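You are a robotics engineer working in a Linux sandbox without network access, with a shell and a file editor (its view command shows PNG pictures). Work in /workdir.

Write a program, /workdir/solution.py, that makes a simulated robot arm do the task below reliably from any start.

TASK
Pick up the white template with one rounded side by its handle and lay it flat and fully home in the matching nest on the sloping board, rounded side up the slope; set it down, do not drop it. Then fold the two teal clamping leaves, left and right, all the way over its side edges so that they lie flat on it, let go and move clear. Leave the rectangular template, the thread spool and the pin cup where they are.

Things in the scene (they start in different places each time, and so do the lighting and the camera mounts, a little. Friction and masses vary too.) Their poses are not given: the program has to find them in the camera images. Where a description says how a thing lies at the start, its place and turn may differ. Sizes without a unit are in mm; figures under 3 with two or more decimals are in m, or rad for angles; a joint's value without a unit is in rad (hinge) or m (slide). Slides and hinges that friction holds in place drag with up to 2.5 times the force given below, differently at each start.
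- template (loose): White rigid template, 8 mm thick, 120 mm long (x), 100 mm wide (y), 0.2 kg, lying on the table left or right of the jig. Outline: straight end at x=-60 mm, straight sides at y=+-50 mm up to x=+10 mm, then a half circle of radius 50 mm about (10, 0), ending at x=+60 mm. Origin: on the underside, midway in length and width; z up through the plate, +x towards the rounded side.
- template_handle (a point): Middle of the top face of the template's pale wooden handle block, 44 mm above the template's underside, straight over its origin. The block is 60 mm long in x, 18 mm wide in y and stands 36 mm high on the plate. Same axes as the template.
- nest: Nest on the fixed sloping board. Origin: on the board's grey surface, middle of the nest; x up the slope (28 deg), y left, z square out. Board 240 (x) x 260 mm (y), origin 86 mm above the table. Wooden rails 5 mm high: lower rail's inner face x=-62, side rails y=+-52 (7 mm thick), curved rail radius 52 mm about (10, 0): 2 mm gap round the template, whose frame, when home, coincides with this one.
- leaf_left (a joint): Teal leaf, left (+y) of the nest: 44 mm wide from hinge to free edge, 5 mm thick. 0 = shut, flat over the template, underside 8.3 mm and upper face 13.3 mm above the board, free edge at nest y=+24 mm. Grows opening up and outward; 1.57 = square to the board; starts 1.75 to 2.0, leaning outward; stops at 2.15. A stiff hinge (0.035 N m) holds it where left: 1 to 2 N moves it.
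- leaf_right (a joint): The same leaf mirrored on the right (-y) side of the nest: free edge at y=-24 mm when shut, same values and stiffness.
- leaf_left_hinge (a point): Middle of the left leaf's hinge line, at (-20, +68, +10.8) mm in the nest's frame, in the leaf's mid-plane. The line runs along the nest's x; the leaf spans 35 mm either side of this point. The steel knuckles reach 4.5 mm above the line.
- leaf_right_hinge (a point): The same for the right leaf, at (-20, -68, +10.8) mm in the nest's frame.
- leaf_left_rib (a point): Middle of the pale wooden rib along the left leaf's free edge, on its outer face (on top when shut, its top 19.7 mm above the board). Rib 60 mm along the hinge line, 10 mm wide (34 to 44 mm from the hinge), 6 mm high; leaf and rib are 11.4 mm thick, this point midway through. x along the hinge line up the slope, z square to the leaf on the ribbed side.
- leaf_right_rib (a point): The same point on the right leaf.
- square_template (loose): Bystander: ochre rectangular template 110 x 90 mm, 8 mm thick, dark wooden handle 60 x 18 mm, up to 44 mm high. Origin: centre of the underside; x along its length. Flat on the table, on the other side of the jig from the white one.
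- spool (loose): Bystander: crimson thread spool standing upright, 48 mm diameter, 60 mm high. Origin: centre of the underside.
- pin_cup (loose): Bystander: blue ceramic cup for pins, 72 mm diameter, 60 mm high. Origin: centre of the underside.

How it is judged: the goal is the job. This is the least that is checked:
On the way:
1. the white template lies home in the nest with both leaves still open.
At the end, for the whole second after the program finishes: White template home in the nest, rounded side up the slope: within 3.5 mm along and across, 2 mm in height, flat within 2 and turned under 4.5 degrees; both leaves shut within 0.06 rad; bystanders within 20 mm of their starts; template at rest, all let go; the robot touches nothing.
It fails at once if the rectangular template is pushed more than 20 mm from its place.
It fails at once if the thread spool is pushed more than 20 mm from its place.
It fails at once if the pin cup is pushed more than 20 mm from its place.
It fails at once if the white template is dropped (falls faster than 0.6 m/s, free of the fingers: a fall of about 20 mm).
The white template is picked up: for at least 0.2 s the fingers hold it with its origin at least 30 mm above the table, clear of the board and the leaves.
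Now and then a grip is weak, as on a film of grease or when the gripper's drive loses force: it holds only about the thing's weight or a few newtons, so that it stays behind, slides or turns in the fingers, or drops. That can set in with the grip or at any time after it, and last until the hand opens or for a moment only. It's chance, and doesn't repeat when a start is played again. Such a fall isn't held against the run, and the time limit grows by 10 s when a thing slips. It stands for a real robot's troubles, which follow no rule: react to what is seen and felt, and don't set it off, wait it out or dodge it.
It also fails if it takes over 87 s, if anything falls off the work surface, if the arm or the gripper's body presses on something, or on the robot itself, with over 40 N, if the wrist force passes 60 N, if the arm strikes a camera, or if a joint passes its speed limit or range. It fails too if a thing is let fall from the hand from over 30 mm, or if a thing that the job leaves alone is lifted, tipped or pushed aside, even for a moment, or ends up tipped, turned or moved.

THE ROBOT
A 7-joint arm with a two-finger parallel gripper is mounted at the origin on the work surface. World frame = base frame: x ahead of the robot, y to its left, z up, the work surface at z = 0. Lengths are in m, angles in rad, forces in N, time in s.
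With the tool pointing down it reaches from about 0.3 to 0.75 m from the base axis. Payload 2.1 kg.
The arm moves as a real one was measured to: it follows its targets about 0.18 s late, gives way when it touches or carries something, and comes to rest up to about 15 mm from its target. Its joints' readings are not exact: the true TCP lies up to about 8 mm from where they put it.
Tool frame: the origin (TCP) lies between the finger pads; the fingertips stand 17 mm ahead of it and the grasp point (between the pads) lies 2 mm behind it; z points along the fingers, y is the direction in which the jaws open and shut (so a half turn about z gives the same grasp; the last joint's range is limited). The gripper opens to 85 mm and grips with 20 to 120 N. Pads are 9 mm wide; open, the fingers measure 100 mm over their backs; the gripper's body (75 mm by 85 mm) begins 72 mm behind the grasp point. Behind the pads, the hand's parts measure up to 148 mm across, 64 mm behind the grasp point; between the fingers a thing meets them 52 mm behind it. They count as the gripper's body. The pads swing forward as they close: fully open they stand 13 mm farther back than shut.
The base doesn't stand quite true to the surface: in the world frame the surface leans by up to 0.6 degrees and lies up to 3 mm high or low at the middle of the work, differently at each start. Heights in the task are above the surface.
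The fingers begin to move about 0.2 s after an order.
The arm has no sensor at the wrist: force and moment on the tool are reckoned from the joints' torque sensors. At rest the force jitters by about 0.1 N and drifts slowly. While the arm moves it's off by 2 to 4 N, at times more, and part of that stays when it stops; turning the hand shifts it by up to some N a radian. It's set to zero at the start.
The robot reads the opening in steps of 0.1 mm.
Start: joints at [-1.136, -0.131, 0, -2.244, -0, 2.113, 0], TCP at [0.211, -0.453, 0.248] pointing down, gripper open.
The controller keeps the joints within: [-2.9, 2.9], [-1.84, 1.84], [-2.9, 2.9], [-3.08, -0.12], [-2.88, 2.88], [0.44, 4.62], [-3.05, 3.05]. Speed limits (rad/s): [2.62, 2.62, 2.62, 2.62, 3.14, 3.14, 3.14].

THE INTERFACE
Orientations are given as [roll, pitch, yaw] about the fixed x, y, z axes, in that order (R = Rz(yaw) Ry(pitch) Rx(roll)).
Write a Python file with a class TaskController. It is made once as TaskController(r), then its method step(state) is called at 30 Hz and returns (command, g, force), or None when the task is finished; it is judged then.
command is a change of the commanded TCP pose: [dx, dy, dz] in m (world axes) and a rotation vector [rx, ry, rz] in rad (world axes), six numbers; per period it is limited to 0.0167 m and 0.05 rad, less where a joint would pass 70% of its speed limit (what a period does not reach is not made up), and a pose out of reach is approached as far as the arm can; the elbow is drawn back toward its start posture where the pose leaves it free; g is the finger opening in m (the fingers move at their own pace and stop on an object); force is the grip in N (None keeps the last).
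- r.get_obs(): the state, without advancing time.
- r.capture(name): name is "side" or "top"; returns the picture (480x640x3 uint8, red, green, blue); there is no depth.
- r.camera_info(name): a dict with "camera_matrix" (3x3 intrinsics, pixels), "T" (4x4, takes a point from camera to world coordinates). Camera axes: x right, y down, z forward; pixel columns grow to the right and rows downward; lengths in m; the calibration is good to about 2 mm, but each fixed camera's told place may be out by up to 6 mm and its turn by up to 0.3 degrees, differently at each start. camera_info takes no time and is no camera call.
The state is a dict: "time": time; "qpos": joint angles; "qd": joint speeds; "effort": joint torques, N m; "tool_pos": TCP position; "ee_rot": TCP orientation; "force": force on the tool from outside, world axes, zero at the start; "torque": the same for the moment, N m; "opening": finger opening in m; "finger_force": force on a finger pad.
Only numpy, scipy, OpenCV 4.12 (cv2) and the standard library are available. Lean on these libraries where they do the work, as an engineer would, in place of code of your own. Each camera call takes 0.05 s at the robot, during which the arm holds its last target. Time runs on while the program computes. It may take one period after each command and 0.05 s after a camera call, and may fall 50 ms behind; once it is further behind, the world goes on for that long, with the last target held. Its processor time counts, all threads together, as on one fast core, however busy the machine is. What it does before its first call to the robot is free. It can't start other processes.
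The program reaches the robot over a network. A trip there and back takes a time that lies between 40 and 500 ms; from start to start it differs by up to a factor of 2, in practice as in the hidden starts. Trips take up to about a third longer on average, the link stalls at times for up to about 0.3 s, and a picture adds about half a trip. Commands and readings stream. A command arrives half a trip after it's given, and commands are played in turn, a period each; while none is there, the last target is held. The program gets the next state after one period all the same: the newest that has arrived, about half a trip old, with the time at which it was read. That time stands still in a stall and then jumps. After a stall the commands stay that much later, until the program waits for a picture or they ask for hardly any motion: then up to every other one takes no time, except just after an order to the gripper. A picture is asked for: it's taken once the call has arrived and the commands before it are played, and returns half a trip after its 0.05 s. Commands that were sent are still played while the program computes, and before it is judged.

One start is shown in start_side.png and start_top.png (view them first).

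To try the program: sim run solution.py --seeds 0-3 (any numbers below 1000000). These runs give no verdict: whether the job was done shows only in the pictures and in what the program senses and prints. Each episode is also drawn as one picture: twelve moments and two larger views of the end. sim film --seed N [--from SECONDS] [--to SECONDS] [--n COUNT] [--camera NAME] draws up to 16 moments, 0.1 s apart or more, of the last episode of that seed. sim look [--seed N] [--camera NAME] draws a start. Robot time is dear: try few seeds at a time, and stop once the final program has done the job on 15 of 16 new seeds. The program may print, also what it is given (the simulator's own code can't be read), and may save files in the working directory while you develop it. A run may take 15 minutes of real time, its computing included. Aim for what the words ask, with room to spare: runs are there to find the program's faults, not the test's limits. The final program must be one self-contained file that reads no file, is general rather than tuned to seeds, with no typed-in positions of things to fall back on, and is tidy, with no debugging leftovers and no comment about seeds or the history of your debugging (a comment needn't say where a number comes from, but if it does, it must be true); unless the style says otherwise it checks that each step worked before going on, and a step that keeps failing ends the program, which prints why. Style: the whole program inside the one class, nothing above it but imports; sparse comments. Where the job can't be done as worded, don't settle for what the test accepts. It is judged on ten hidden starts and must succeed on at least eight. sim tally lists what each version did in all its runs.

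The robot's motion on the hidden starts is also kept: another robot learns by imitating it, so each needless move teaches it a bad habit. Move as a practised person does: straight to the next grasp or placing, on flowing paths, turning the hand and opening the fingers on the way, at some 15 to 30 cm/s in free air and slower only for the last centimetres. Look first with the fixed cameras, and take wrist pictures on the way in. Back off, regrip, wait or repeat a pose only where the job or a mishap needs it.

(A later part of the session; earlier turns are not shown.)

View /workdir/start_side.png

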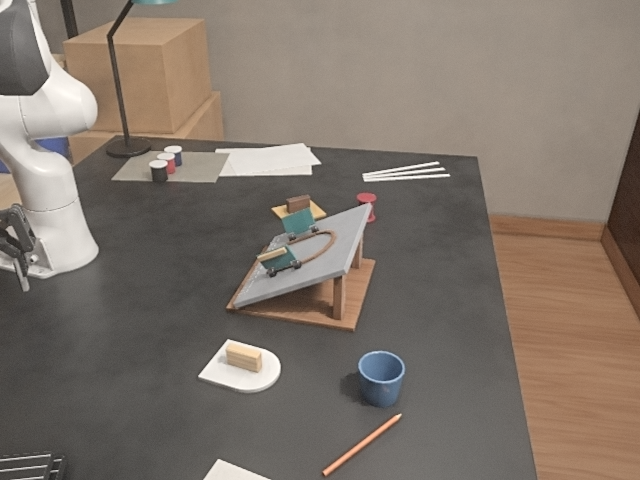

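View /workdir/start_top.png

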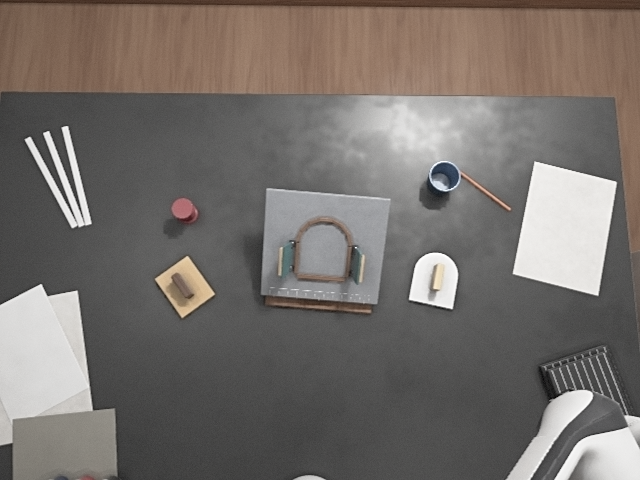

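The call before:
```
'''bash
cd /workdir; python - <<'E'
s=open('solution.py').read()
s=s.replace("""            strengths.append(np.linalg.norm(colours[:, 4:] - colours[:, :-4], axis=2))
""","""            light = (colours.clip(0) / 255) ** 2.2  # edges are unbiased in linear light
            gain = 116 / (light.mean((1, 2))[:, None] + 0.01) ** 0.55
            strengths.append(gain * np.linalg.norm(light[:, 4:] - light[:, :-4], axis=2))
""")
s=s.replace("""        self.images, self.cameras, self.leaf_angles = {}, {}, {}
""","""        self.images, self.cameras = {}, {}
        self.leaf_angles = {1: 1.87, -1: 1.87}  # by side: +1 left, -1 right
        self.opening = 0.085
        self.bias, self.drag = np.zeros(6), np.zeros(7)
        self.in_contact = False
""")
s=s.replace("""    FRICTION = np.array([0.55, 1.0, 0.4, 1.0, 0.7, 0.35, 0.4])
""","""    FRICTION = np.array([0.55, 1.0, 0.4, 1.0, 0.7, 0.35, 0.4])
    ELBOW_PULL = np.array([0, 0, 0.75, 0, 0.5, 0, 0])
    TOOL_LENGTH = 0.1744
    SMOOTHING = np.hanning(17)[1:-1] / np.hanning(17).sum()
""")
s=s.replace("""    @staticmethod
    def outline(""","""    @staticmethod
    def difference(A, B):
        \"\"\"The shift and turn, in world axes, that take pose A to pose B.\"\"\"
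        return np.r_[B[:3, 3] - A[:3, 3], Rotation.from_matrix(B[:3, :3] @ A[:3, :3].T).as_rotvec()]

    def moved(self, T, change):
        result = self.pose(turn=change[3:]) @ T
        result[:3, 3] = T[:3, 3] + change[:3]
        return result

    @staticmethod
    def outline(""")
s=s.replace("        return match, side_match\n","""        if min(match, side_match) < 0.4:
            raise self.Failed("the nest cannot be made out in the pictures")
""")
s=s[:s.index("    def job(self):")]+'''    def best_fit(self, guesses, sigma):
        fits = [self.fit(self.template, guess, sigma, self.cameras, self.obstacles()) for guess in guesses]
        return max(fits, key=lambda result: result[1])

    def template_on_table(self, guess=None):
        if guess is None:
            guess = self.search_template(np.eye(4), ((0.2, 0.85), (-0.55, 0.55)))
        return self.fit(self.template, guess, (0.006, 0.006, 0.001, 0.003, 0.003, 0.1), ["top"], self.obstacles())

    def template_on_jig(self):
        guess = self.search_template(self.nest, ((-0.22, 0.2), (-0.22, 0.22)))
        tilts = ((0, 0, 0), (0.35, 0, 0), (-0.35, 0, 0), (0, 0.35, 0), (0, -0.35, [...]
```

```text
seed 6: ran (50.96 s, 0.44 s of it while the program computed)
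  peaks (forces smoothed over 0.04 s; joint_speed as a share of its limit): {'wrist_N': 17.42, 'joint_speed': 0.69}
    0.4   table [ 543.0 -353.4    0.1   -0.0    0.0  -12.2] 0.94
    4.1 pick True [-1.9 -0.7  0.4 -0.4 -0.0  0.2] 0.01606 59
    6.7 carry True 0.01606 59
    7.1   fit 1 [-7.6 -2.8 80.0  0.1  8.4 -0.0] 0.78
    10.8 seat False hold [-0.6  2.0  1.1  0.1  0.7 -0.0] fk [-2.9 -4.7  5.9 -0.7 -0.1 -0.3] [-3.3 -0.1  1.3]
    13.7   fit 1 [-1.9 -1.5 49.4  0.1  5.9  0.5] 0.79
    16.9 seat False hold [ 1.2 -0.9  2.1  0.1  0.7 -0.0] fk [1.8 6.9 3.6 0.4 1.6 0.3] [-5.2 -1.5  8.0]
    19.6   fit 1 [-9.1 -4.4 37.6 -0.1  5.6  1.1] 0.81
    22.1 seat False hold [ 1.1 -2.8  2.8  0.0  0.3  0.0] fk [-2.7 -1.3  2.7 -0.5  1.4  1.9] [-4.0 -1.7 12.9]
    24.4   fit 1 [-1.5  1.8  0.5  0.5  0.8  0.0] 0.78
    25.7 fold True [-25.4  89.9  36.0]
    28.4 fold True [-20.9  33.5  46.7]
    31.0   fit 1 [-1.8  1.4  0.2  1.0 -0.1  0.3] 0.81
    31.0   leaf [  0.6   0.1   0.1 -14.9  -0.0   0.0] 0.42
    31.0   leaf [  0.8   0.1   0.3 -27.5  -0.0   0.0] 0.63
    35.1 fold False [-23.7  59.0  20.6]
    39.3 fold False [-23.6 127.6  10.4]
    42.2   fit 1 [-1.9  1.8  0.1  1.2  0.0  0.2] 0.72
    42.2   leaf [  0.4   0.3   0.2 -14.8   0.0   0.0] 0.40
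    42.2   leaf [-0.1  0.5 -0.0  3.5 -0.0 -0.0] 0.65
    46.6 fold False [-20.8  69.3  25.7]
    49.5   fit 1 [-1.7  1.6  0.3  0.9  0.0  0.2] 0.75
    49.5   leaf [ 1.1  0.3  0.3 -9.8  0.0  0.0] 0.44
    49.5   leaf [-0.2  0.6  0.0  4.1 -0.0 -0.0] 0.63
    Stopped: a leaf does not shut
seed 6 drawn, picture: /workdir/pics/film_17_6.png
pick 2.10 [ 526.2 -358.5  125.9] [ 480.6 -364.9  172.2] [ 0.8  0.7 -7.9] b [-0.0 -1.3 -0.3] F [-3.1  0.9  0.7] 54.0 0
pick 2.23 [ 538.1 -354.9  107.2] [ 501.2 -359.3  155.0] [ 0.7  0.7 -6.4] b [-0.0 -1.7 -0.3] F [-3.1  0.2  0.5] 54.0 0
pick 2.37 [ 542.6 -353.5   90.2] [ 517.4 -355.4  134.9] [ 0.5  0.5 -4.3] b [ 0.0 -2.0 -0.3] F [-2.5 -0.0 -0.1] 54.0 0
pick 2.50 [ 543.0 -353.4   74.9] [ 530.8 -351.8  114.6] [ 0.5  0.3 -2.2] b [ 0.1 -2.3 -0.2] F [-1.2 -1.0  0.5] 54.0 0
pick 2.63 [ 543.0 -353.4   62.9] [ 538.3 -349.3   95.3] [ 0.5  0.1 -1.0] b [ 0.4 -2.7 -0.1] F [-2.0  0.3  1.2] 54.0 0
pick 2.77 [ 543.0 -353.4   54.1] [ 539.4 -349.0   78.0] [ 0.5  0.1 -0.6] b [ 0.8 -3.2 -0.1] F [-2.8 -0.6  0.5] 54.0 0
pick 2.90 [ 543.0 -353.4   46.1] [ 539.1 -349.9   64.5] [ 0.4  0.1 -0.4] b [ 1.3 -3.7  0.0] F [-2.1 -0.5  1.0] 54.0 0
pick 3.03 [ 543.0 -353.4   39.6] [ 538.9 -350.3   54.9] [ 0.4  0.1 -0.3] b [ 1.9 -4.2 -0.0] F [-1.9  0.1  0.5] 54.0 0
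pick 3.17 [ 543.0 -353.4   36.5] [ 539.1 -350.2   47.7] [ 0.5 -0.0 -0.3] b [ 2.5 -4.7  0.0] F [-1.9 -0.7  1.1] 54.0 0
pick 3.30 [ 543.0 -353.4   36.1] [ 539.1 -350.2   41.4] [ 0.4 -0.0 -0.2] b [ 3.2 -5.3 -0.0] F [-1.3 -1.3  0.5] 54.0 0
pick 3.43 [ 543.0 -353.4   36.1] [ 539.0 -350.4   36.7] [ 0.3 -0.0 -0.1] b [ 4.0 -5.9 -0.0] F [-1.5 -0.6 -0.0] 54.0 0
pick 3.57 [ 543.0 -353.4   36.1] [ 539.5 -351.0   35.1] [ 0.1  0.0 -0.1] b [ 4.0 -5.9 -0.0] F [-1.4 -0.8  0.3] 54.0 0
pick 3.70 [ 543.0 -353.4   36.1] [ 540.3 -352.0   35.6] [-0.1  0.0  0.0] b [ 4.0 -5.9 -0.0] F [-2.3 -0.4 -0.3] 54.0 0
pick 3.83 [ 543.0 -353.4   36.1] [ 540.8 -352.7   36.1] [-0.2  0.0  0.1] b [ 4.0 -5.9 -0.0] F [-2.4 -0.7 -0.6] 46.9 0
pick 3.97 [ 543.0 -353.4   36.1] [ 540.7 -353.0   36.1] [-0.3  0.1  0.1] b [ 4.0 -5.9 -0.0] F [-2.4  0.1 -1.1] 26.9 0
carry 4.10 [ -19.4 -335.1  -46.1] [ -20.9 -335.3  -44.9] [-0.3  0.1  0.4] b [ 4.0 -5.6 -2.2] F [-2.9 -0.0 -0.9] 16.1 59
carry 4.23 [ -18.4 -335.1  -44.2] [ -21.2 -335.4  -45.1] [-0.3  0.1  0.4] b [ 4.3 -5.6 -2.5] F [-1.7 -0.1  1.9] 16.1 59
carry 4.37 [ -14.3 -335.1  -36.4] [ -21.1 -335.4  -45.1] [-0.3  0.1  0.4] b [ 4.7 -5.5 -2.7] F [-1.9 -0.1  1.6] 16.1 59
carry 4.50 [  -5.6 -335.1  -20.2] [ -21.0 -335.5  -45.0] [-0.3  0.1  0.3] b [ 5.1 -5.4 -2.9] F [-2.5 -0.6 -1.0] 16.1 59
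carry 4.63 [   5.6 -334.5    1.5] [ -20.6 -335.0  -42.9] [-0.2  0.3  0.2] b [ 5.4 -5.4 -3.1] F [-4.0 -0.7 -1.6] 16.1 59
carry 4.77 [  14.1 -327.5   24.2] [ -14.7 -335.4  -33.4] [-0.2  1.0 -0.1] b [ 5.7 -5.4 -3.2] F [-5.2 -1.5 -1.0] 16.1 59
carry 4.90 [  16.3 -308.9   46.6] [  -2.8 -336.2  -14.7] [-0.3  2.4 -0.8] b [ 5.7 -5.3 -3.2] F [-4.6 -0.1 -1.2] 16.1 59
carry 5.03 [  15.1 -283.8   68.8] [  12.3 -335.1    8.7] [-0.6  3.8 -1.6] b [ 5.6 -5.3 -3.3] F [-2.8 -0.2 -0.4] 16.1 59
carry 5.17 [  13.7 -258.2   90.9] [  26.0 -326.5   31.0] [-0.7  4.3 -2.0] b [ 5.1 -5.1 -3.3] F [-1.8 -2.8 -1.5] 16.1 59
carry 5.30 [  12.2 -231.7  110.6] [  30.4 -304.4   51.1] [-0.2  4.8 -2.3] b [ 4.6 -5.1 -3.3] F [-3.7 -1.7 -0.2] 16.1 59
carry 5.43 [  10.6 -202.0  121.5] [  30.7 -276.4   71.0] [ 0.3  4.9 -2.2] b [ 4.0 -5.1 -3.2] F [-2.2 -1.2 -0.8] 16.1 59
carry 5.57 [   8.9 -169.0  123.3] [  29.1 -247.4   91.4] [ 0.4  4.8 -2.0] b [ 3.4 -5.2 -3.1] F [-2.2 -3.4 -0.4] 16.1 59
carry 5.70 [   7.2 -135.2  122.8] [  26.6 -216.5  107.5] [ 0.4  4.7 -1.9] b [ 2.7 -5.4 -2.8] F [-2.9 -1.0  0.2] 16.1 59
carry 5.83 [   5.5 -101.4  122.3] [  22.7 -182.7  114.6] [ 0.4  4.7 -1.3] b [ 2.1 -5.5 -2.4] F [-2.6 -2.2  0.3] 16.1 59
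carry 5.97 [  3.8 -67.6 121.8] [  17.5 -147.7  114.5] [ 0.3  4.8 -1.1] b [ 1.7 -5.6 -2.1] F [-3.6 -0.2 -0.9] 16.1 59
carry 6.10 [  2.1 -34.6 121.3] [  12.6 -112.9  112.4] [ 0.2  5.0 -0.9] b [ 1.4 -5.5 -1.7] F [-3.1 -1.6  0.7] 16.1 59
carry 6.23 [  0.9 -10.0 120.9] [  8.7 -79.1 111.4] [ 0.2  4.6 -0.7] b [ 1.2 -5.4 -1.3] F [-2.9 -0.5 -0.5] 16.1 59
carry 6.37 [  0.4  -0.8 120.7] [  5.6 -45.8 111.5] [ 0.2  3.3 -0.2] b [ 1.0 -5.3 -0.9] F [-4.2 -1.1 -0.9] 16.1 59
carry 6.50 [  0.4  -0.0 120.7] [  2.1 -17.1 112.3] [0.4 1.9 0.3] b [ 0.9 -5.1 -0.4] F [-3.7 -0.2 -1.1] 16.1 59
carry 6.63 [  0.4  -0.0 120.7] [ -1.4  -2.5 113.5] [0.5 1.1 0.4] b [ 1.1 -5.0  0.5] F [-3.7 -0.1 -1.3] 16.1 59
seat 7.18 [  0.4  -0.0 120.4] [ -2.4  -4.7 114.5] [ 0.1  0.6 -0.0] b [ 1.6 -4.8  1.8] F [-3.2  0.2 -1.0] 16.1 59
seat 7.32 [  0.0  -0.3 115.7] [ -2.3  -4.5 114.5] [ 0.1  0.7 -0.0] b [ 2.3 -4.6  3.1] F [-3.2  0.4 -0.8] 16.1 59
seat 7.45 [ -0.9  -1.0 103.6] [ -1.9  -4.3 114.7] [ 0.1  0.9 -0.0] b [ 2.8 -4.0  4.4] F [-3.2  0.1 -1.0] 16.1 59
seat 7.58 [-1.8 -1.7 89.2] [ -0.7  -4.6 114.8] [0.0 0.9 0.0] b [ 3.1 -3.1  4.8] F [-3.2 -0.3 -0.6] 16.1 59
seat 7.72 [-2.1 -1.9 78.1] [  0.9  -4.8 111.1] [-0.1  0.5  0.1] b [ 3.0 -2.5  4.8] F [-2.3  0.4  1.2] 16.1 59
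seat 7.85 [-2.1 -2.0 69.0] [ -0.4  -3.8 100.7] [-0.2  0.1  0.2] b [ 2.9 -2.0  4.8] F [-2.6  0.4  0.6] 16.1 59
seat 7.98 [-2.1 -2.0 61.0] [-4.6 -2.6 87.4] [-0.2  0.1  0.3] b [ 3.0 -1.9  4.6] F [-2.8 -0.1  0.5] 16.1 59
seat 8.12 [-1.8 -2.0 54.6] [-7.4 -3.4 75.4] [-0.4  0.2  0.5] b [ 3.8 -1.7  4.6] F [-3.6 -1.0  0.6] 16.1 59
seat 8.25 [-1.4 -2.0 49.3] [-7.5 -3.6 66.2] [-0.6  0.3  0.9] b [ 4.0 -1.6  4.6] F [-3.0 -0.8 -1.1] 16.1 59
seat 8.38 [-0.5 -2.0 44.6] [-7.3 -3.4 60.6] [-0.7  0.4  1.0] b [ 4.0 -1.6  4.6] F [-3.4 -0.1 -0.2] 16.1 59
seat 8.52 [ 1.5 -2.0 41.3] [-7.0 -3.8 57.7] [-0.8  0.5  0.7] b [ 4.0 -1.6  4.6] F [-3.2 -0.1  0.5] 16.1 59
seat 8.65 [ 4.4 -2.0 40.1] [-6.3 -3.4 56.0] [-0.8  0.5  0.3] b [ 4.0 -1.6  4.6] F [-3.5  0.8  0.3] 16.1 59
seat 8.78 [ 7.5 -2.0 39.9] [-5.2 -2.6 54.2] [-0.7  0.6 -1.0] b [ 4.0 -1.6  4.6] F [-3.5 -0.0  0.6] 16.1 59
seat 8.92 [ 9.4 -2.0 39.3] [-2.5 -1.3 53.5] [-0.5  0.9 -1.3] b [ 4.0 -1.6  4.6] F [-4.0 -0.6 -0.1] 16.1 59
seat 9.05 [ 8.9 -2.0 38.0] [ 2.1 -2.7 54.7] [-0.6  1.7 -1.2] b [ 4.0 -1.6  4.6] F [-3.5  0.7 -0.9] 16.1 59
seat 9.18 [ 7.2 -2.0 36.1] [ 4.7 -4.2 55.1] [-0.7  3.0 -0.8] b [ 4.0 -1.6  4.6] F [-4.6 -0.5 -1.6] 16.1 59
seat 9.32 [ 5.4 -2.0 34.2] [ 8.9 -3.1 56.1] [-0.4  3.5 -0.6] b [ 4.0 -1.6  4.6] F [-2.9 -1.7 -1.4] 16.1 59
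seat 9.45 [ 3.5 -2.0 32.4] [11.0 -3.1 56.9] [-0.4  3.1 -0.1] b [ 4.0 -1.6  4.6] F [-3.0 -2.4 -1.9] 16.1 59
seat 9.58 [ 1.6 -2.0 30.9] [ 9.9 -5.5 56.8] [-0.6  2.0  0.6] b [ 4.0 -1.6  4.6] F [-1.6 -0.7 -1.4] 16.1 59
seat 9.72 [ 0.4 -2.0 30.0] [ 6.5 -7.3 55.3] [-0.7  0.7  0.7] b [ 4.0 -1.6  4.6] F [-2.2 -0.8 -0.9] 16.1 59
seat 9.85 [ 0.2 -2.0 29.9] [ 2.0 -6.8 52.5] [-0.8  0.1  0.3] b [ 4.0 -1.6  4.6] F [-2.6 -0.6 -0.9] 16.1 59
seat 9.98 [ 0.2 -2.0 29.6] [-1.3 -5.8 49.7] [-0.9  0.0  0.2] b [ 4.0 -1.6  4.6] F [-2.7  0.2 -0.8] 16.1 59
seat 10.12 [ 0.2 -2.0 28.3] [-3.9 -3.7 47.9] [-0.8  0.1  0.0] b [ 4.0 -1.6  4.6] F [-2.8  0.7  0.2] 16.1 59
seat 10.25 [ 0.2 -2.0 25.9] [-4.6 -2.2 47.1] [-0.6  0.2 -0.0] b [ 4.0 -1.6  4.6] F [-2.3 -0.2  0.3] 16.1 59
seat 10.38 [ 0.2 -2.0 23.2] [-4.2 -2.0 46.6] [-0.5  0.1 -0.1] b [ 4.0 -1.6  4.6] F [-2.9 -0.4  0.5] 16.1 59
seat 10.52 [ 0.2 -2.0 20.5] [-3.5 -3.9 45.7] [-0.6  0.0 -0.2] b [ 4.0 -1.6  4.6] F [-2.9  0.4  0.5] 16.1 59
seat 10.65 [ 0.2 -2.0 17.9] [-2.9 -6.0 44.2] [-0.7 -0.1 -0.2] b [ 4.0 -1.6  4.6] F [-3.2  0.1  1.1] 16.1 59
seat 10.78 [ 0.2 -2.0 15.2] [-2.8 -6.3 42.0] [-0.7 -0.1 -0.3] b [ 4.0 -1.6  4.6] F [-4.1 -0.0  1.5] 16.1 59
seat 10.92 [ 0.2 -2.0 12.8] [-2.8 -6.1 39.4] [-0.7 -0.1 -0.3] b [ 4.0 -1.6  4.6] F [-3.8 -0.6  1.3] 16.1 59
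seat 11.05 [ 0.2 -2.0 13.8] [-1.6 -5.7 37.4] [-0.7 -0.6 -0.3] b [ 4.0 -1.6  4.6] F [-5.3 -0.3  9.3] 16.1 60
seat 11.18 [ 0.2 -2.0 20.8] [-1.7 -5.7 37.3] [-0.4 -1.5 -0.4] b [ 4.0 -1.6  4.6] F [-5.0 -0.7 12.8] 16.1 61
seat 11.32 [ 0.2 -2.0 31.2] [-1.8 -5.8 37.5] [-0.2 -2.4 -0.4] b [ 4.0 -1.6  4.6] F [-3.8 -1.0 11.6] 16.1 61
seat 11.45 [ 0.3 -2.0 41.9] [-2.6 -6.2 38.7] [-0.4 -2.9 -0.1] b [ 4.0 -1.6  4.6] F [-2.1 -0.4  0.1] 16.1 59
seat 11.58 [ 0.3 -2.0 52.6] [-1.7 -9.3 44.5] [-1.4 -2.9  0.1] b [ 4.0 -1.6  4.6] F [-3.4 -0.8 -2.6] 16.1 59
seat 11.72 [ 0.3 -2.0 63.2] [  3.6 -10.0  55.8] [-1.9 -3.5  0.6] b [ 4.0 -1.6  4.6] F [-2.2 -0.1 -0.4] 16.1 59
seat 11.85 [ 0.4 -2.0 73.7] [ 2.1 -8.3 64.7] [-1.4 -3.9  1.4] b [ 3.6 -0.9  3.5] F [-2.2 -0.4 -1.4] 16.1 59
seat 11.98 [ 0.4 -2.0 81.4] [-3.3 -6.5 70.1] [-0.7 -3.9  1.7] b [ 3.9 -0.1  2.5] F [-3.4 -0.1 -1.0] 16.1 59
seat 12.12 [ 0.4 -2.0 84.3] [-3.9 -8.9 73.3] [-0.5 -4.0  1.1] b [4.6 0.7 2.4] F [-3.9 -0.5 -1.2] 16.1 59
seat 12.25 [ 0.4 -2.0 84.6] [ -2.6 -13.5  75.6] [-0.8 -3.9  0.2] b [5.1 2.3 2.2] F [-3.6 -0.3 -1.3] 16.1 59
seat 12.38 [ 0.4 -2.0 84.6] [  0.6 -17.9  77.4] [-1.1 -3.8 -1.0] b [5.4 5.2 2.0] F [-3.3 -3.2  1.1] 16.1 59
seat 12.52 [ 0.4 -2.0 84.6] [ 3.0 -9.5 76.5] [-0.7 -3.5 -0.5] b [4.9 7.6 1.8] F [-1.0 -2.1 -0.2] 16.1 59
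seat 12.65 [ 0.4 -2.0 84.6] [ 0.9 -0.8 75.2] [-0.4 -2.7  0.0] b [4.6 8.0 2.8] F [-2.7 -1.8 -1.3] 16.1 59
seat 12.78 [ 0.4 -2.0 84.6] [-0.6  2.7 74.1] [-0.1 -2.1  0.3] b [4.7 7.2 4.9] F [-2.3 -1.8 -1.4] 16.1 59
seat 12.92 [ 0.4 -2.0 84.6] [-0.9  2.3 73.3] [-0.0 -1.7  0.3] b [5.0 6.2 7.2] F [-2.6 -0.9 -1.2] 16.1 59
seat 13.05 [ 0.4 -2.0 84.6] [-0.6  0.9 73.7] [ 0.0 -1.2  0.3] b [5.2 5.5 9.6] F [-3.0 -0.7 -2.3] 16.1 59
seat 13.18 [ 0.4 -2.0 84.6] [ 0.1  0.4 75.7] [ 0.0 -1.0  0.4] b [ 5.3  5.0 11.7] F [-3.0 -0.4 -2.5] 16.1 59
seat 13.79 [ 0.3 -1.9 84.6] [-0.3 -0.6 83.3] [ 0.1 -1.0  0.5] b [ 5.4  4.6 12.7] F [-2.6 -1.8 -2.0] 16.1 59
seat 13.93 [-1.0 -1.1 84.1] [-0.6 -0.6 83.2] [ 0.1 -1.0  0.5] b [ 5.6  4.3 13.0] F [-2.6 -2.0 -2.1] 16.1 59
seat 14.06 [-3.1  0.3 80.3] [-0.7 -0.9 83.1] [ 0.1 -1.0  0.4] b [ 5.8  4.1 13.3] F [-2.4 -1.7 -2.0] 16.1 59
seat 14.19 [-4.1  0.9 72.6] [-1.5 -0.6 82.9] [ 0.2 -0.9  0.3] b [ 5.9  4.0 13.5] F [-2.4 -1.7 -1.9] 16.1 59
seat 14.32 [-4.0  0.9 64.0] [-3.2  1.6 82.1] [ 0.1 -0.8  0.7] b [ 5.9  3.8 13.5] F [-2.0 -0.8 -0.8] 16.1 59
seat 14.46 [-3.9  0.9 56.8] [-6.6  2.3 78.4] [-0.2 -0.4  0.7] b [ 6.3  3.5 13.4] F [-2.8 -0.2  0.3] 16.1 59
seat 14.59 [-3.6  0.9 51.1] [-8.9  2.9 72.0] [-0.6 -0.3  1.2] b [ 6.8  3.3 13.3] F [-3.4 -0.3  1.0] 16.1 59
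seat 14.72 [-3.0  0.9 46.0] [-10.0   2.3  64.8] [-0.7 -0.3  1.4] b [ 6.8  3.3 13.3] F [-2.8 -0.5  1.2] 16.1 59
seat 14.86 [-1.6  0.9 41.9] [-9.6  1.0 57.8] [-0.6 -0.3  1.0] b [ 6.8  3.3 13.3] F [-3.0 -0.0  1.7] 16.1 59
seat 14.99 [ 0.9  0.9 39.7] [-8.4 -0.1 51.8] [-0.3 -0.3  0.6] b [ 6.8  3.3 13.3] F [-2.7 -0.2  0.4] 16.1 59
seat 15.12 [ 4.0  0.9 39.1] [-7.2 -1.7 46.6] [-0.3 -0.2  0.2] b [ 6.8  3.3 13.3] F [-2.7 -0.3 -0.0] 16.1 59
seat 15.26 [ 6.8  0.9 38.9] [-4.9 -1.2 42.7] [-0.2  0.1  0.2] b [ 6.8  3.3 13.3] F [-2.7 -0.6 -0.0] 16.1 59
seat 15.39 [ 7.5  0.9 37.9] [-2.5  0.4 41.0] [-0.0  0.9 -0.1] b [ 6.8  3.3 13.3] F [-2.4 -0.6 -0.3] 16.1 59
seat 15.53 [ 6.2  0.9 36.2] [ 0.3  1.4 40.7] [-0.0  2.2 -0.3] b [ 6.8  3.3 13.3] F [-3.0 -0.5 -0.2] 16.1 59
seat 15.66 [ 4.5  0.9 34.3] [ 2.7  1.7 41.2] [-0.1  3.2  0.2] b [ 6.8  3.3 13.3] F [-3.1 -0.2  0.2] 16.1 59
seat 15.79 [ 2.6  0.9 32.3] [ 1.7  3.8 42.0] [0.1 3.8 1.4] b [ 6.8  3.3 13.3] F [-2.7  0.2 -1.4] 16.1 59
seat 15.93 [ 0.7  0.9 30.6] [-0.8  5.3 41.9] [-0.2  4.2  3.9] b [ 6.8  3.3 13.3] F [-2.6 -1.4 -1.8] 16.1 59
seat 16.06 [-1.0  0.9 29.3] [-4.1  8.3 40.7] [-0.3  3.9  6.6] b [ 6.8  3.3 13.3] F [-3.3 -1.0  0.5] 16.1 59
seat 16.19 [-1.6  0.9 28.9] [-5.0  9.5 39.3] [-0.0  3.0  4.4] b [ 6.8  3.3 13.3] F [-3.2 -1.4  3.3] 16.1 59
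seat 16.32 [-1.7  0.9 28.8] [-3.2  9.5 38.4] [0.1 2.3 2.1] b [ 6.8  3.3 13.3] F [-4.4 -0.9  5.0] 16.1 60
seat 16.46 [-1.7  0.9 28.1] [-1.5  8.7 38.1] [0.2 2.0 1.2] b [ 6.8  3.3 13.3] F [-3.8 -0.6  4.1] 16.1 60
seat 16.59 [-1.7  0.9 26.1] [-0.8  8.0 37.9] [0.2 1.9 0.9] b [ 6.8  3.3 13.3] F [-4.0  0.3  3.5] 16.1 59
seat 16.73 [-1.7  0.9 23.5] [-0.2  7.7 37.7] [0.3 1.8 0.7] b [ 6.8  3.3 13.3] F [-3.8 -0.7  4.1] 16.1 60
seat 16.86 [-1.7  0.9 20.9] [ 0.6  7.6 37.5] [0.4 1.6 0.4] b [ 6.8  3.3 13.3] F [-5.1 -1.5  7.1] 16.1 60
seat 16.99 [-1.7  0.9 20.4] [ 1.5  7.6 37.4] [0.5 1.5 0.2] b [ 6.8  3.3 13.3] F [-5.6 -1.3  9.3] 16.1 60
seat 17.12 [-1.7  0.9 23.3] [ 2.2  7.6 37.3] [ 0.6  1.0 -0.0] b [ 6.8  3.3 13.3] F [-5.7 -1.4 11.0] 16.1 60
seat 17.26 [-1.6  0.9 31.0] [ 2.7  7.7 37.3] [ 0.7  0.1 -0.1] b [ 6.8  3.3 13.3] F [-5.2 -0.6  6.4] 16.1 60
seat 17.39 [-1.6  0.9 41.4] [ 2.9  7.9 37.4] [ 0.6 -0.8 -0.2] b [ 6.8  3.3 13.3] F [-5.0 -1.4  7.0] 16.1 60
seat 17.52 [-1.6  0.9 52.0] [ 4.2  9.1 38.3] [ 0.6 -1.3 -0.6] b [ 6.8  3.3 13.3] F [-4.1 -1.1  3.0] 16.1 60
seat 17.66 [-1.6  0.9 62.6] [ 5.4 10.4 40.8] [ 0.8 -1.2 -2.3] b [ 6.8  3.3 13.3] F [-3.4 -0.3 -2.2] 16.1 59
seat 17.79 [-1.5  0.9 73.0] [ 4.3 11.9 43.6] [ 1.0 -1.1 -4.0] b [ 6.1  2.1 13.3] F [-2.8 -0.8 -1.8] 16.1 59
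seat 17.93 [-1.5  0.9 80.7] [ 3.7 13.4 47.9] [ 1.2 -1.1 -4.8] b [ 5.3  0.3 13.4] F [-2.1 -0.8 -1.4] 16.1 59
seat 18.06 [-1.5  0.9 83.6] [ 3.5 16.6 51.9] [ 1.2 -0.9 -4.6] b [ 4.5 -1.8 13.5] F [-3.3 -2.1 -1.5] 16.1 59
seat 18.19 [-1.5  0.9 83.8] [ 3.9 16.6 56.1] [ 1.0 -0.6 -3.9] b [ 3.6 -4.5 13.7] F [-2.5  0.8 -1.4] 16.1 59
seat 18.32 [-1.5  0.9 83.8] [ 4.1 13.1 61.2] [ 0.6 -0.8 -1.1] b [ 2.5 -7.1 14.1] F [-2.7  0.1 -0.5] 16.1 59
seat 18.46 [-1.5  0.9 83.8] [ 2.3  9.0 64.5] [ 0.2 -1.0  0.4] b [ 1.5 -9.2 15.8] F [-2.8  0.1 -1.0] 16.1 59
seat 18.59 [-1.5  0.9 83.8] [ 0.9  6.0 65.8] [ 0.1 -1.3  0.8] b [ -0.1 -10.5  17.0] F [-2.5  0.0 -0.7] 16.1 59
seat 18.73 [-1.5  0.9 83.8] [-1.0  3.6 66.2] [-0.0 -1.4  0.9] b [ -1.8 -11.2  18.0] F [-2.5 -0.4 -1.1] 16.1 59
seat 18.86 [-1.5  0.9 83.8] [-2.8  2.0 66.8] [-0.1 -1.3  1.0] b [ -3.2 -11.6  18.7] F [-3.0 -0.6 -1.3] 16.1 59
seat 18.99 [-1.5  0.9 83.8] [-4.0 -0.3 67.6] [-0.2 -1.3  1.0] b [ -4.4 -11.5  19.3] F [-2.8 -0.3 -0.8] 16.1 59
seat 19.12 [-1.5  0.9 83.8] [-5.0 -1.9 68.4] [-0.2 -1.2  1.1] b [ -5.2 -11.1  19.8] F [-2.4  0.4 -1.3] 16.1 59
seat 19.68 [-1.6  0.9 83.8] [-7.3 -1.4 70.7] [-0.1 -1.0  1.1] b [ -5.7 -10.5  20.0] F [-1.5 -0.7 -1.3] 16.1 59
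seat 19.82 [-2.2  1.5 83.3] [-7.4 -1.5 70.8] [-0.1 -1.1  1.1] b [ -5.7 -10.0  20.0] F [-1.5 -0.8 -1.1] 16.1 59
seat 19.95 [-3.3  2.4 79.6] [-7.7 -1.8 70.6] [-0.1 -1.2  1.0] b [-5.7 -9.4 20.0] F [-1.3 -0.7 -0.9] 16.1 59
seat 20.08 [-3.8  2.8 71.9] [-9.0 -1.4 70.1] [-0.1 -0.9  0.7] b [-5.8 -8.8 20.0] F [-1.9  0.4 -0.9] 16.1 59
seat 20.22 [-3.7  2.9 63.3] [-9.7  0.7 69.6] [-0.1 -0.8  0.8] b [-5.6 -8.2 20.0] F [-1.5 -0.8  0.1] 16.1 59
seat 20.35 [-3.6  2.9 56.1] [-12.2   4.9  66.5] [-0.2 -0.6  1.4] b [-5.0 -8.3 19.6] F [-3.2 -0.6 -0.1] 16.1 59
seat 20.48 [-3.3  2.9 50.4] [-14.0   6.8  61.8] [-0.3 -0.6  1.9] b [-4.1 -8.7 19.2] F [-3.4 -0.8  1.2] 16.1 59
seat 20.62 [-2.7  2.9 45.3] [-14.0   5.9  55.3] [-0.1 -0.5  1.5] b [-4.1 -8.7 19.2] F [-3.4 -1.4  0.7] 16.1 59
seat 20.75 [-1.3  2.9 41.2] [-12.8   1.9  47.9] [-0.1 -0.4  0.7] b [-4.1 -8.7 19.2] F [-3.3 -0.6  0.1] 16.1 59
seat 20.88 [ 1.2  2.9 39.0] [-12.2   0.4  41.2] [-0.0 -0.1  0.3] b [-4.1 -8.7 19.2] F [-3.1 -0.8 -0.0] 16.1 59
seat 21.02 [ 4.3  2.9 38.4] [-9.5  0.9 39.0] [-0.1 -0.3  0.2] b [-4.1 -8.7 19.2] F [-5.5 -1.3  7.4] 16.1 60
seat 21.15 [ 7.0  2.9 38.2] [-4.9  1.8 38.8] [-0.1 -0.5  0.3] b [-4.1 -8.7 19.2] F [-5.1 -1.4  5.2] 16.1 60
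seat 21.28 [ 7.8  2.9 37.2] [-2.6  2.4 38.7] [-0.1  0.2  0.2] b [-4.1 -8.7 19.2] F [-5.0 -1.3  5.9] 16.1 60
seat 21.42 [ 6.6  2.9 35.5] [-0.4  2.7 38.6] [-0.2  1.5 -0.0] b [-4.1 -8.7 19.2] F [-4.8 -1.2  6.3] 16.1 60
seat 21.55 [ 4.8  2.9 33.5] [ 1.6  2.9 38.3] [-0.2  2.6  0.2] b [-4.1 -8.7 19.2] F [-4.1 -1.3  3.6] 16.1 59
seat 21.68 [ 3.0  2.9 31.6] [ 0.4  3.4 37.2] [-0.3  3.4  1.3] b [-4.1 -8.7 19.2] F [-2.1 -1.4  3.3] 16.1 59
seat 21.82 [ 1.1  2.9 29.9] [-1.3  3.4 36.1] [-0.7  3.5  3.7] b [-4.1 -8.7 19.2] F [-1.9 -2.7  4.7] 16.1 59
seat 21.95 [-0.6  2.9 28.6] [-1.8  2.8 35.7] [-0.8  2.6  4.0] b [-4.1 -8.7 19.2] F [-2.0 -2.6  9.5] 16.1 60
seat 22.08 [-1.2  2.9 28.2] [-2.9  2.2 35.6] [-0.6  1.7  2.5] b [-4.1 -8.7 19.2] F [-3.2 -1.4 12.5] 16.1 61
relea 22.22 [-1.3  2.9 28.3] [-3.2  1.8 35.5] [-0.4  1.2  1.5] b [-4.1 -8.7 19.2] F [-4.0 -2.1 13.7] 16.1 61
relea 22.35 [-1.3  2.9 30.0] [-3.1  1.7 35.0] [-0.2  1.1  1.1] b [-4.1 -8.7 19.2] F [-4.8 -2.2 14.9] 16.1 62
relea 22.48 [-1.3  2.9 32.6] [-2.7  1.0 32.7] [-0.4  0.9  0.8] b [-4.1 -8.7 19.2] F [-3.4 -0.4  1.9] 18.4 0
go_ou 22.62 [-1.4  2.9 34.2] [-2.1  2.6 31.1] [-0.4  0.7  0.8] b [-4.1 -8.7 19.2] F [-3.8 -0.5 -0.0] 38.1 0
go_ou 22.75 [-2.8  2.9 39.6] [-2.4  4.7 31.6] [-0.2  0.7  0.5] b [-4.1 -8.7 19.2] F [-3.2 -0.4 -0.6] 42.0 0
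go_ou 22.88 [-6.6  2.9 53.8] [-2.4  5.4 32.1] [-0.0  0.6  0.1] b [-4.0 -8.8 19.1] F [-3.0 -0.2  0.1] 42.0 0
go_ou 23.02 [-11.7   5.6  71.7] [-3.2  5.5 32.8] [ 0.0  0.7 -0.1] b [-3.8 -9.4 19.0] F [-2.5 -0.4  0.0] 42.0 0
go_ou 23.15 [-16.5  18.4  84.9] [-6.4  6.5 38.5] [ 0.4  1.0 -0.3] b [-3.5 -9.8 18.9] F [-1.8 -0.6 -1.2] 42.0 0
go_ou 23.28 [-20.4  41.7  91.5] [-9.7  8.9 52.0] [ 0.9  1.2 -0.3] b [ -3.3 -10.3  18.7] F [-2.3 -2.6 -0.0] 42.0 0
go_ou 23.42 [-22.1  68.0  93.2] [-11.0  17.3  67.7] [ 1.0  1.0 -0.5] b [ -3.4 -11.2  18.8] F [-1.9 -1.6  1.0] 42.0 0
go_ou 23.55 [-22.4  93.3  92.1] [-12.9  35.8  79.4] [ 0.9  0.7 -0.7] b [ -3.9 -11.6  19.1] F [-2.8 -1.4  0.4] 24.8 0
go_ou 23.68 [-22.4 109.9  91.1] [-15.9  61.3  85.0] [ 0.7  0.3 -0.6] b [ -4.5 -11.6  19.4] F [-2.3 -2.2  1.4] 4.8 0
go_ou 23.82 [-22.4 114.7  90.8] [-19.3  87.1  86.2] [ 0.2  0.1 -0.4] b [ -4.8 -11.6  19.6] F [-2.9  0.3  0.2] 0.0 0
fold 23.95 [-22.4 114.9  90.8] [-24.2 113.1  85.6] [-0.6  0.1 -0.0] b [ -5.1 -11.6  19.7] F [-2.7 -1.4 -0.7] 0.0 0
fold 24.51 [-22.4 114.9  89.1] [-24.1 112.4  85.5] [-0.6  0.1 -0.0] b [ -5.2 -11.5  19.8] F [-1.3 -1.6  0.1] 0.0 0
fold 24.64 [-22.4 115.4  81.1] [-24.1 112.6  85.6] [-0.6  0.1 -0.0] b [ -5.4 -11.4  19.9] F [-1.3 -1.6  0.0] 0.0 0
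fold 24.77 [-22.4 115.4  67.6] [-24.8 112.8  85.1] [-0.5  0.2  0.0] b [ -5.4 -10.9  19.9] F [-1.1 -1.4  0.8] 0.0 0
fold 24.91 [-22.4 110.8  57.6] [-27.0 111.9  81.7] [-0.6  0.2  0.3] b [ -4.9 -10.3  19.6] F [-1.0 -1.3  1.8] 0.0 0
fold 25.04 [-22.4  99.9  54.3] [-28.0 110.9  73.3] [-0.8  0.1  0.6] b [-4.3 -9.7 19.3] F [-1.9 -0.4  2.7] 0.0 0
fold 25.18 [-22.4  86.5  53.7] [-28.4 109.1  62.1] [-0.7  0.1  0.6] b [-3.6 -9.1 18.9] F [-1.7  1.0  2.1] 0.0 0
fold 25.31 [-22.4  73.2  53.2] [-28.1 102.4  52.8] [-0.4  0.3  0.5] b [-2.9 -8.9 18.5] F [-2.0  1.2  2.3] 0.0 0
fold 25.44 [-22.4  61.4  52.3] [-27.4  97.4  50.2] [0.4 0.3 0.6] b [-2.6 -9.0 18.4] F [-3.4  4.5  2.5] -0.0 2
fold 25.57 [-22.4  51.8  50.8] [-27.6  93.5  51.7] [1.2 0.3 0.9] b [-2.2 -9.0 18.2] F [-3.1  7.0  7.9] -0.0 4
go_ou 25.71 [-22.3  47.8  49.8] [-27.6  87.7  53.2] [1.9 0.4 1.0] b [-2.0 -9.0 18.1] F [-4.9  6.4 13.7] -0.0 6
go_ou 25.84 [-21.5  47.8  53.1] [-27.2  77.9  53.9] [2.1 0.5 0.9] b [-2.0 -9.0 18.1] F [-3.6  4.4  5.9] -0.0 2
go_ou 25.98 [-18.8  47.2  64.5] [-27.0  63.2  51.0] [1.4 0.6 0.3] b [-1.6 -8.9 17.8] F [-2.6  2.5  1.3] -0.0 2
go_ou 26.11 [-16.4  40.2  78.3] [-27.0  59.4  50.0] [ 1.2  0.7 -0.2] b [-1.0 -9.1 17.5] F [-4.0  2.4  0.9] -0.0 1
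go_ou 26.24 [-16.8  21.5  85.9] [-23.3  58.1  51.9] [ 0.9  0.6 -0.4] b [ -0.6 -10.0  17.3] F [-4.1  2.7 -2.4] -0.0 2
go_ou 26.38 [-18.9  -3.6  89.7] [-21.0  56.4  58.5] [ 1.0  0.9 -0.5] b [ -0.6 -11.2  17.2] F [-2.1  5.7 -5.0] -0.0 3
go_ou 26.51 [-21.0 -29.4  92.6] [-16.6  38.1  68.1] [ 0.5  0.5 -0.5] b [ -0.6 -11.3  17.3] F [-0.9  1.8 -0.1] -0.0 0
go_ou 26.64 [-22.1 -55.7  93.5] [-20.1   4.3  77.3] [-0.7  0.1  0.0] b [ -0.8 -11.1  17.4] F [-1.6  0.1  0.3] 0.0 0
fold 26.77 [-22.4 -81.8  92.1] [-26.3 -19.0  82.8] [-1.5  0.1  1.2] b [ -0.9 -11.1  17.4] F [-1.7 -0.6  0.6] 0.0 0
fold 26.91 [ -22.4 -101.5   86.6] [-26.2 -27.0  84.9] [-1.5 -0.2  1.0] b [ -0.8 -11.1  17.4] F [-3.3  0.1  1.2] 0.0 0
fold 27.04 [ -22.4 -109.4   74.6] [-22.4 -28.0  86.1] [-1.2 -0.6  0.4] b [ -0.8 -11.2  17.4] F [-3.0 -0.8  1.0] 0.0 0
fold 27.18 [ -22.4 -108.3   61.7] [-20.9 -32.4  86.3] [-1.2 -0.7 -0.1] b [ -1.0 -11.2  17.5] F [-1.7 -0.5  0.5] 0.0 0
fold 27.31 [ -22.4 -100.3   55.3] [-22.1 -37.4  85.3] [-1.4 -0.5 -0.6] b [ -1.4 -13.1  17.7] F [-1.0 -0.5  1.6] 0.0 0
fold 27.44 [-22.4 -87.5  54.0] [-21.7 -35.8  82.6] [-1.6 -0.7 -0.5] b [ -2.0 -15.7  18.1] F [-1.5 -1.2  1.4] 0.0 0
fold 27.57 [-22.4 -74.1  53.5] [-22.0 -29.9  78.1] [-1.7 -0.8  0.0] b [ -3.0 -15.7  17.7] F [-2.0 -0.7  1.0] 0.0 0
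fold 27.71 [-22.4 -61.4  52.8] [-22.0 -18.4  74.8] [-1.2 -0.8 -0.4] b [ -3.5 -15.6  14.9] F [-3.4 -1.7  0.2] 0.0 0
fold 27.84 [-22.4 -50.7  51.6] [-22.0  -3.5  73.3] [-0.6 -0.7 -0.9] b [ -4.0 -15.6  12.6] F [-3.5 -1.1  0.8] 0.0 0
fold 27.98 [-22.4 -42.1  49.6] [-22.3   8.0  71.5] [-0.3 -0.8 -1.0] b [ -4.5 -15.6  10.3] F [-2.1 -1.6  0.3] 0.0 0
fold 28.11 [-22.4 -35.6  46.2] [-22.6  17.9  69.7] [-0.3 -0.8 -1.0] b [ -4.5 -15.6  10.3] F [-2.2 -1.9  1.3] 0.0 0
fold 28.24 [-22.4 -32.1  42.2] [-22.8  26.9  67.9] [-0.3 -1.0 -0.7] b [ -4.5 -15.6  10.3] F [-2.2 -0.5  1.7] 0.0 0
fold 28.38 [-22.4 -31.2  39.5] [-23.5  33.6  63.5] [-0.4 -0.8 -0.7] b [ -4.5 -15.6  10.3] F [-1.1 -6.3 11.7] -0.0 7
fold 28.51 [-22.4 -31.1  41.8] [-23.4  29.7  60.1] [-1.0 -0.9 -0.9] b [ -4.5 -15.6  10.3] F [-2.0 -2.4  3.7] -0.0 2
fold 28.64 [-22.5 -30.8  52.5] [-23.4  27.9  57.8] [-1.4 -1.0 -1.0] b [ -4.7 -15.5   8.7] F [-1.7 -4.2  4.0] -0.0 3
fold 28.77 [-25.5 -30.4  71.8] [-23.2  27.9  57.6] [-1.4 -1.0 -0.9] b [ -5.2 -15.5   5.6] F [-3.7 -5.3  4.7] -0.0 3
fold 28.91 [-36.1 -30.2  94.1] [-23.3  28.5  58.7] [-1.6 -0.6 -1.0] b [ -5.6 -15.5   4.6] F [-2.5 -3.8 -0.7] -0.0 1
fold 29.04 [-52.4 -30.1 116.8] [-25.6  37.8  66.2] [-0.6  0.4 -1.0] b [ -5.9 -15.5   4.9] F [-2.1 -1.4 -0.5] 0.0 0
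fold 29.18 [-68.6 -30.1 138.5] [-29.5  42.7  81.6] [ 0.0  0.7 -1.0] b [ -6.1 -15.5   5.1] F [-1.4 -0.8 -1.1] 0.0 0
fold 29.31 [-79.2 -30.1 152.6] [-37.5  42.7 103.3] [ 0.4  0.6 -2.0] b [ -6.4 -15.5   5.2] F [-2.5  0.2  0.0] 0.0 0
fold 29.44 [-82.2 -30.1 156.7] [-47.7  42.6 127.0] [ 0.9  0.2 -4.5] b [ -7.0 -15.5   5.1] F [-1.0  0.4 -0.1] 0.0 0
fold 29.57 [-82.4 -30.1 156.8] [-61.2  36.9 146.4] [-0.3 -0.1 -2.7] b [ -8.0 -15.6   4.7] F [-0.4  0.8 -1.2] 0.0 0
fold 29.71 [-82.4 -30.1 156.8] [-74.4  34.4 158.3] [-0.9 -0.3 -0.9] b [ -9.5 -15.7   4.1] F [-0.5 -2.0  0.7] 0.0 0
fold 29.84 [-82.4 -30.1 156.8] [-83.0  35.9 162.1] [-0.5 -0.3  0.1] b [-10.7 -15.7   3.6] F [-1.5 -1.0  1.9] 0.0 0
fold 29.98 [-82.4 -30.1 156.8] [-88.0  36.0 160.6] [-0.4  0.1  0.5] b [-10.6 -15.7   3.0] F [-2.2  0.3  2.5] 0.0 0
```

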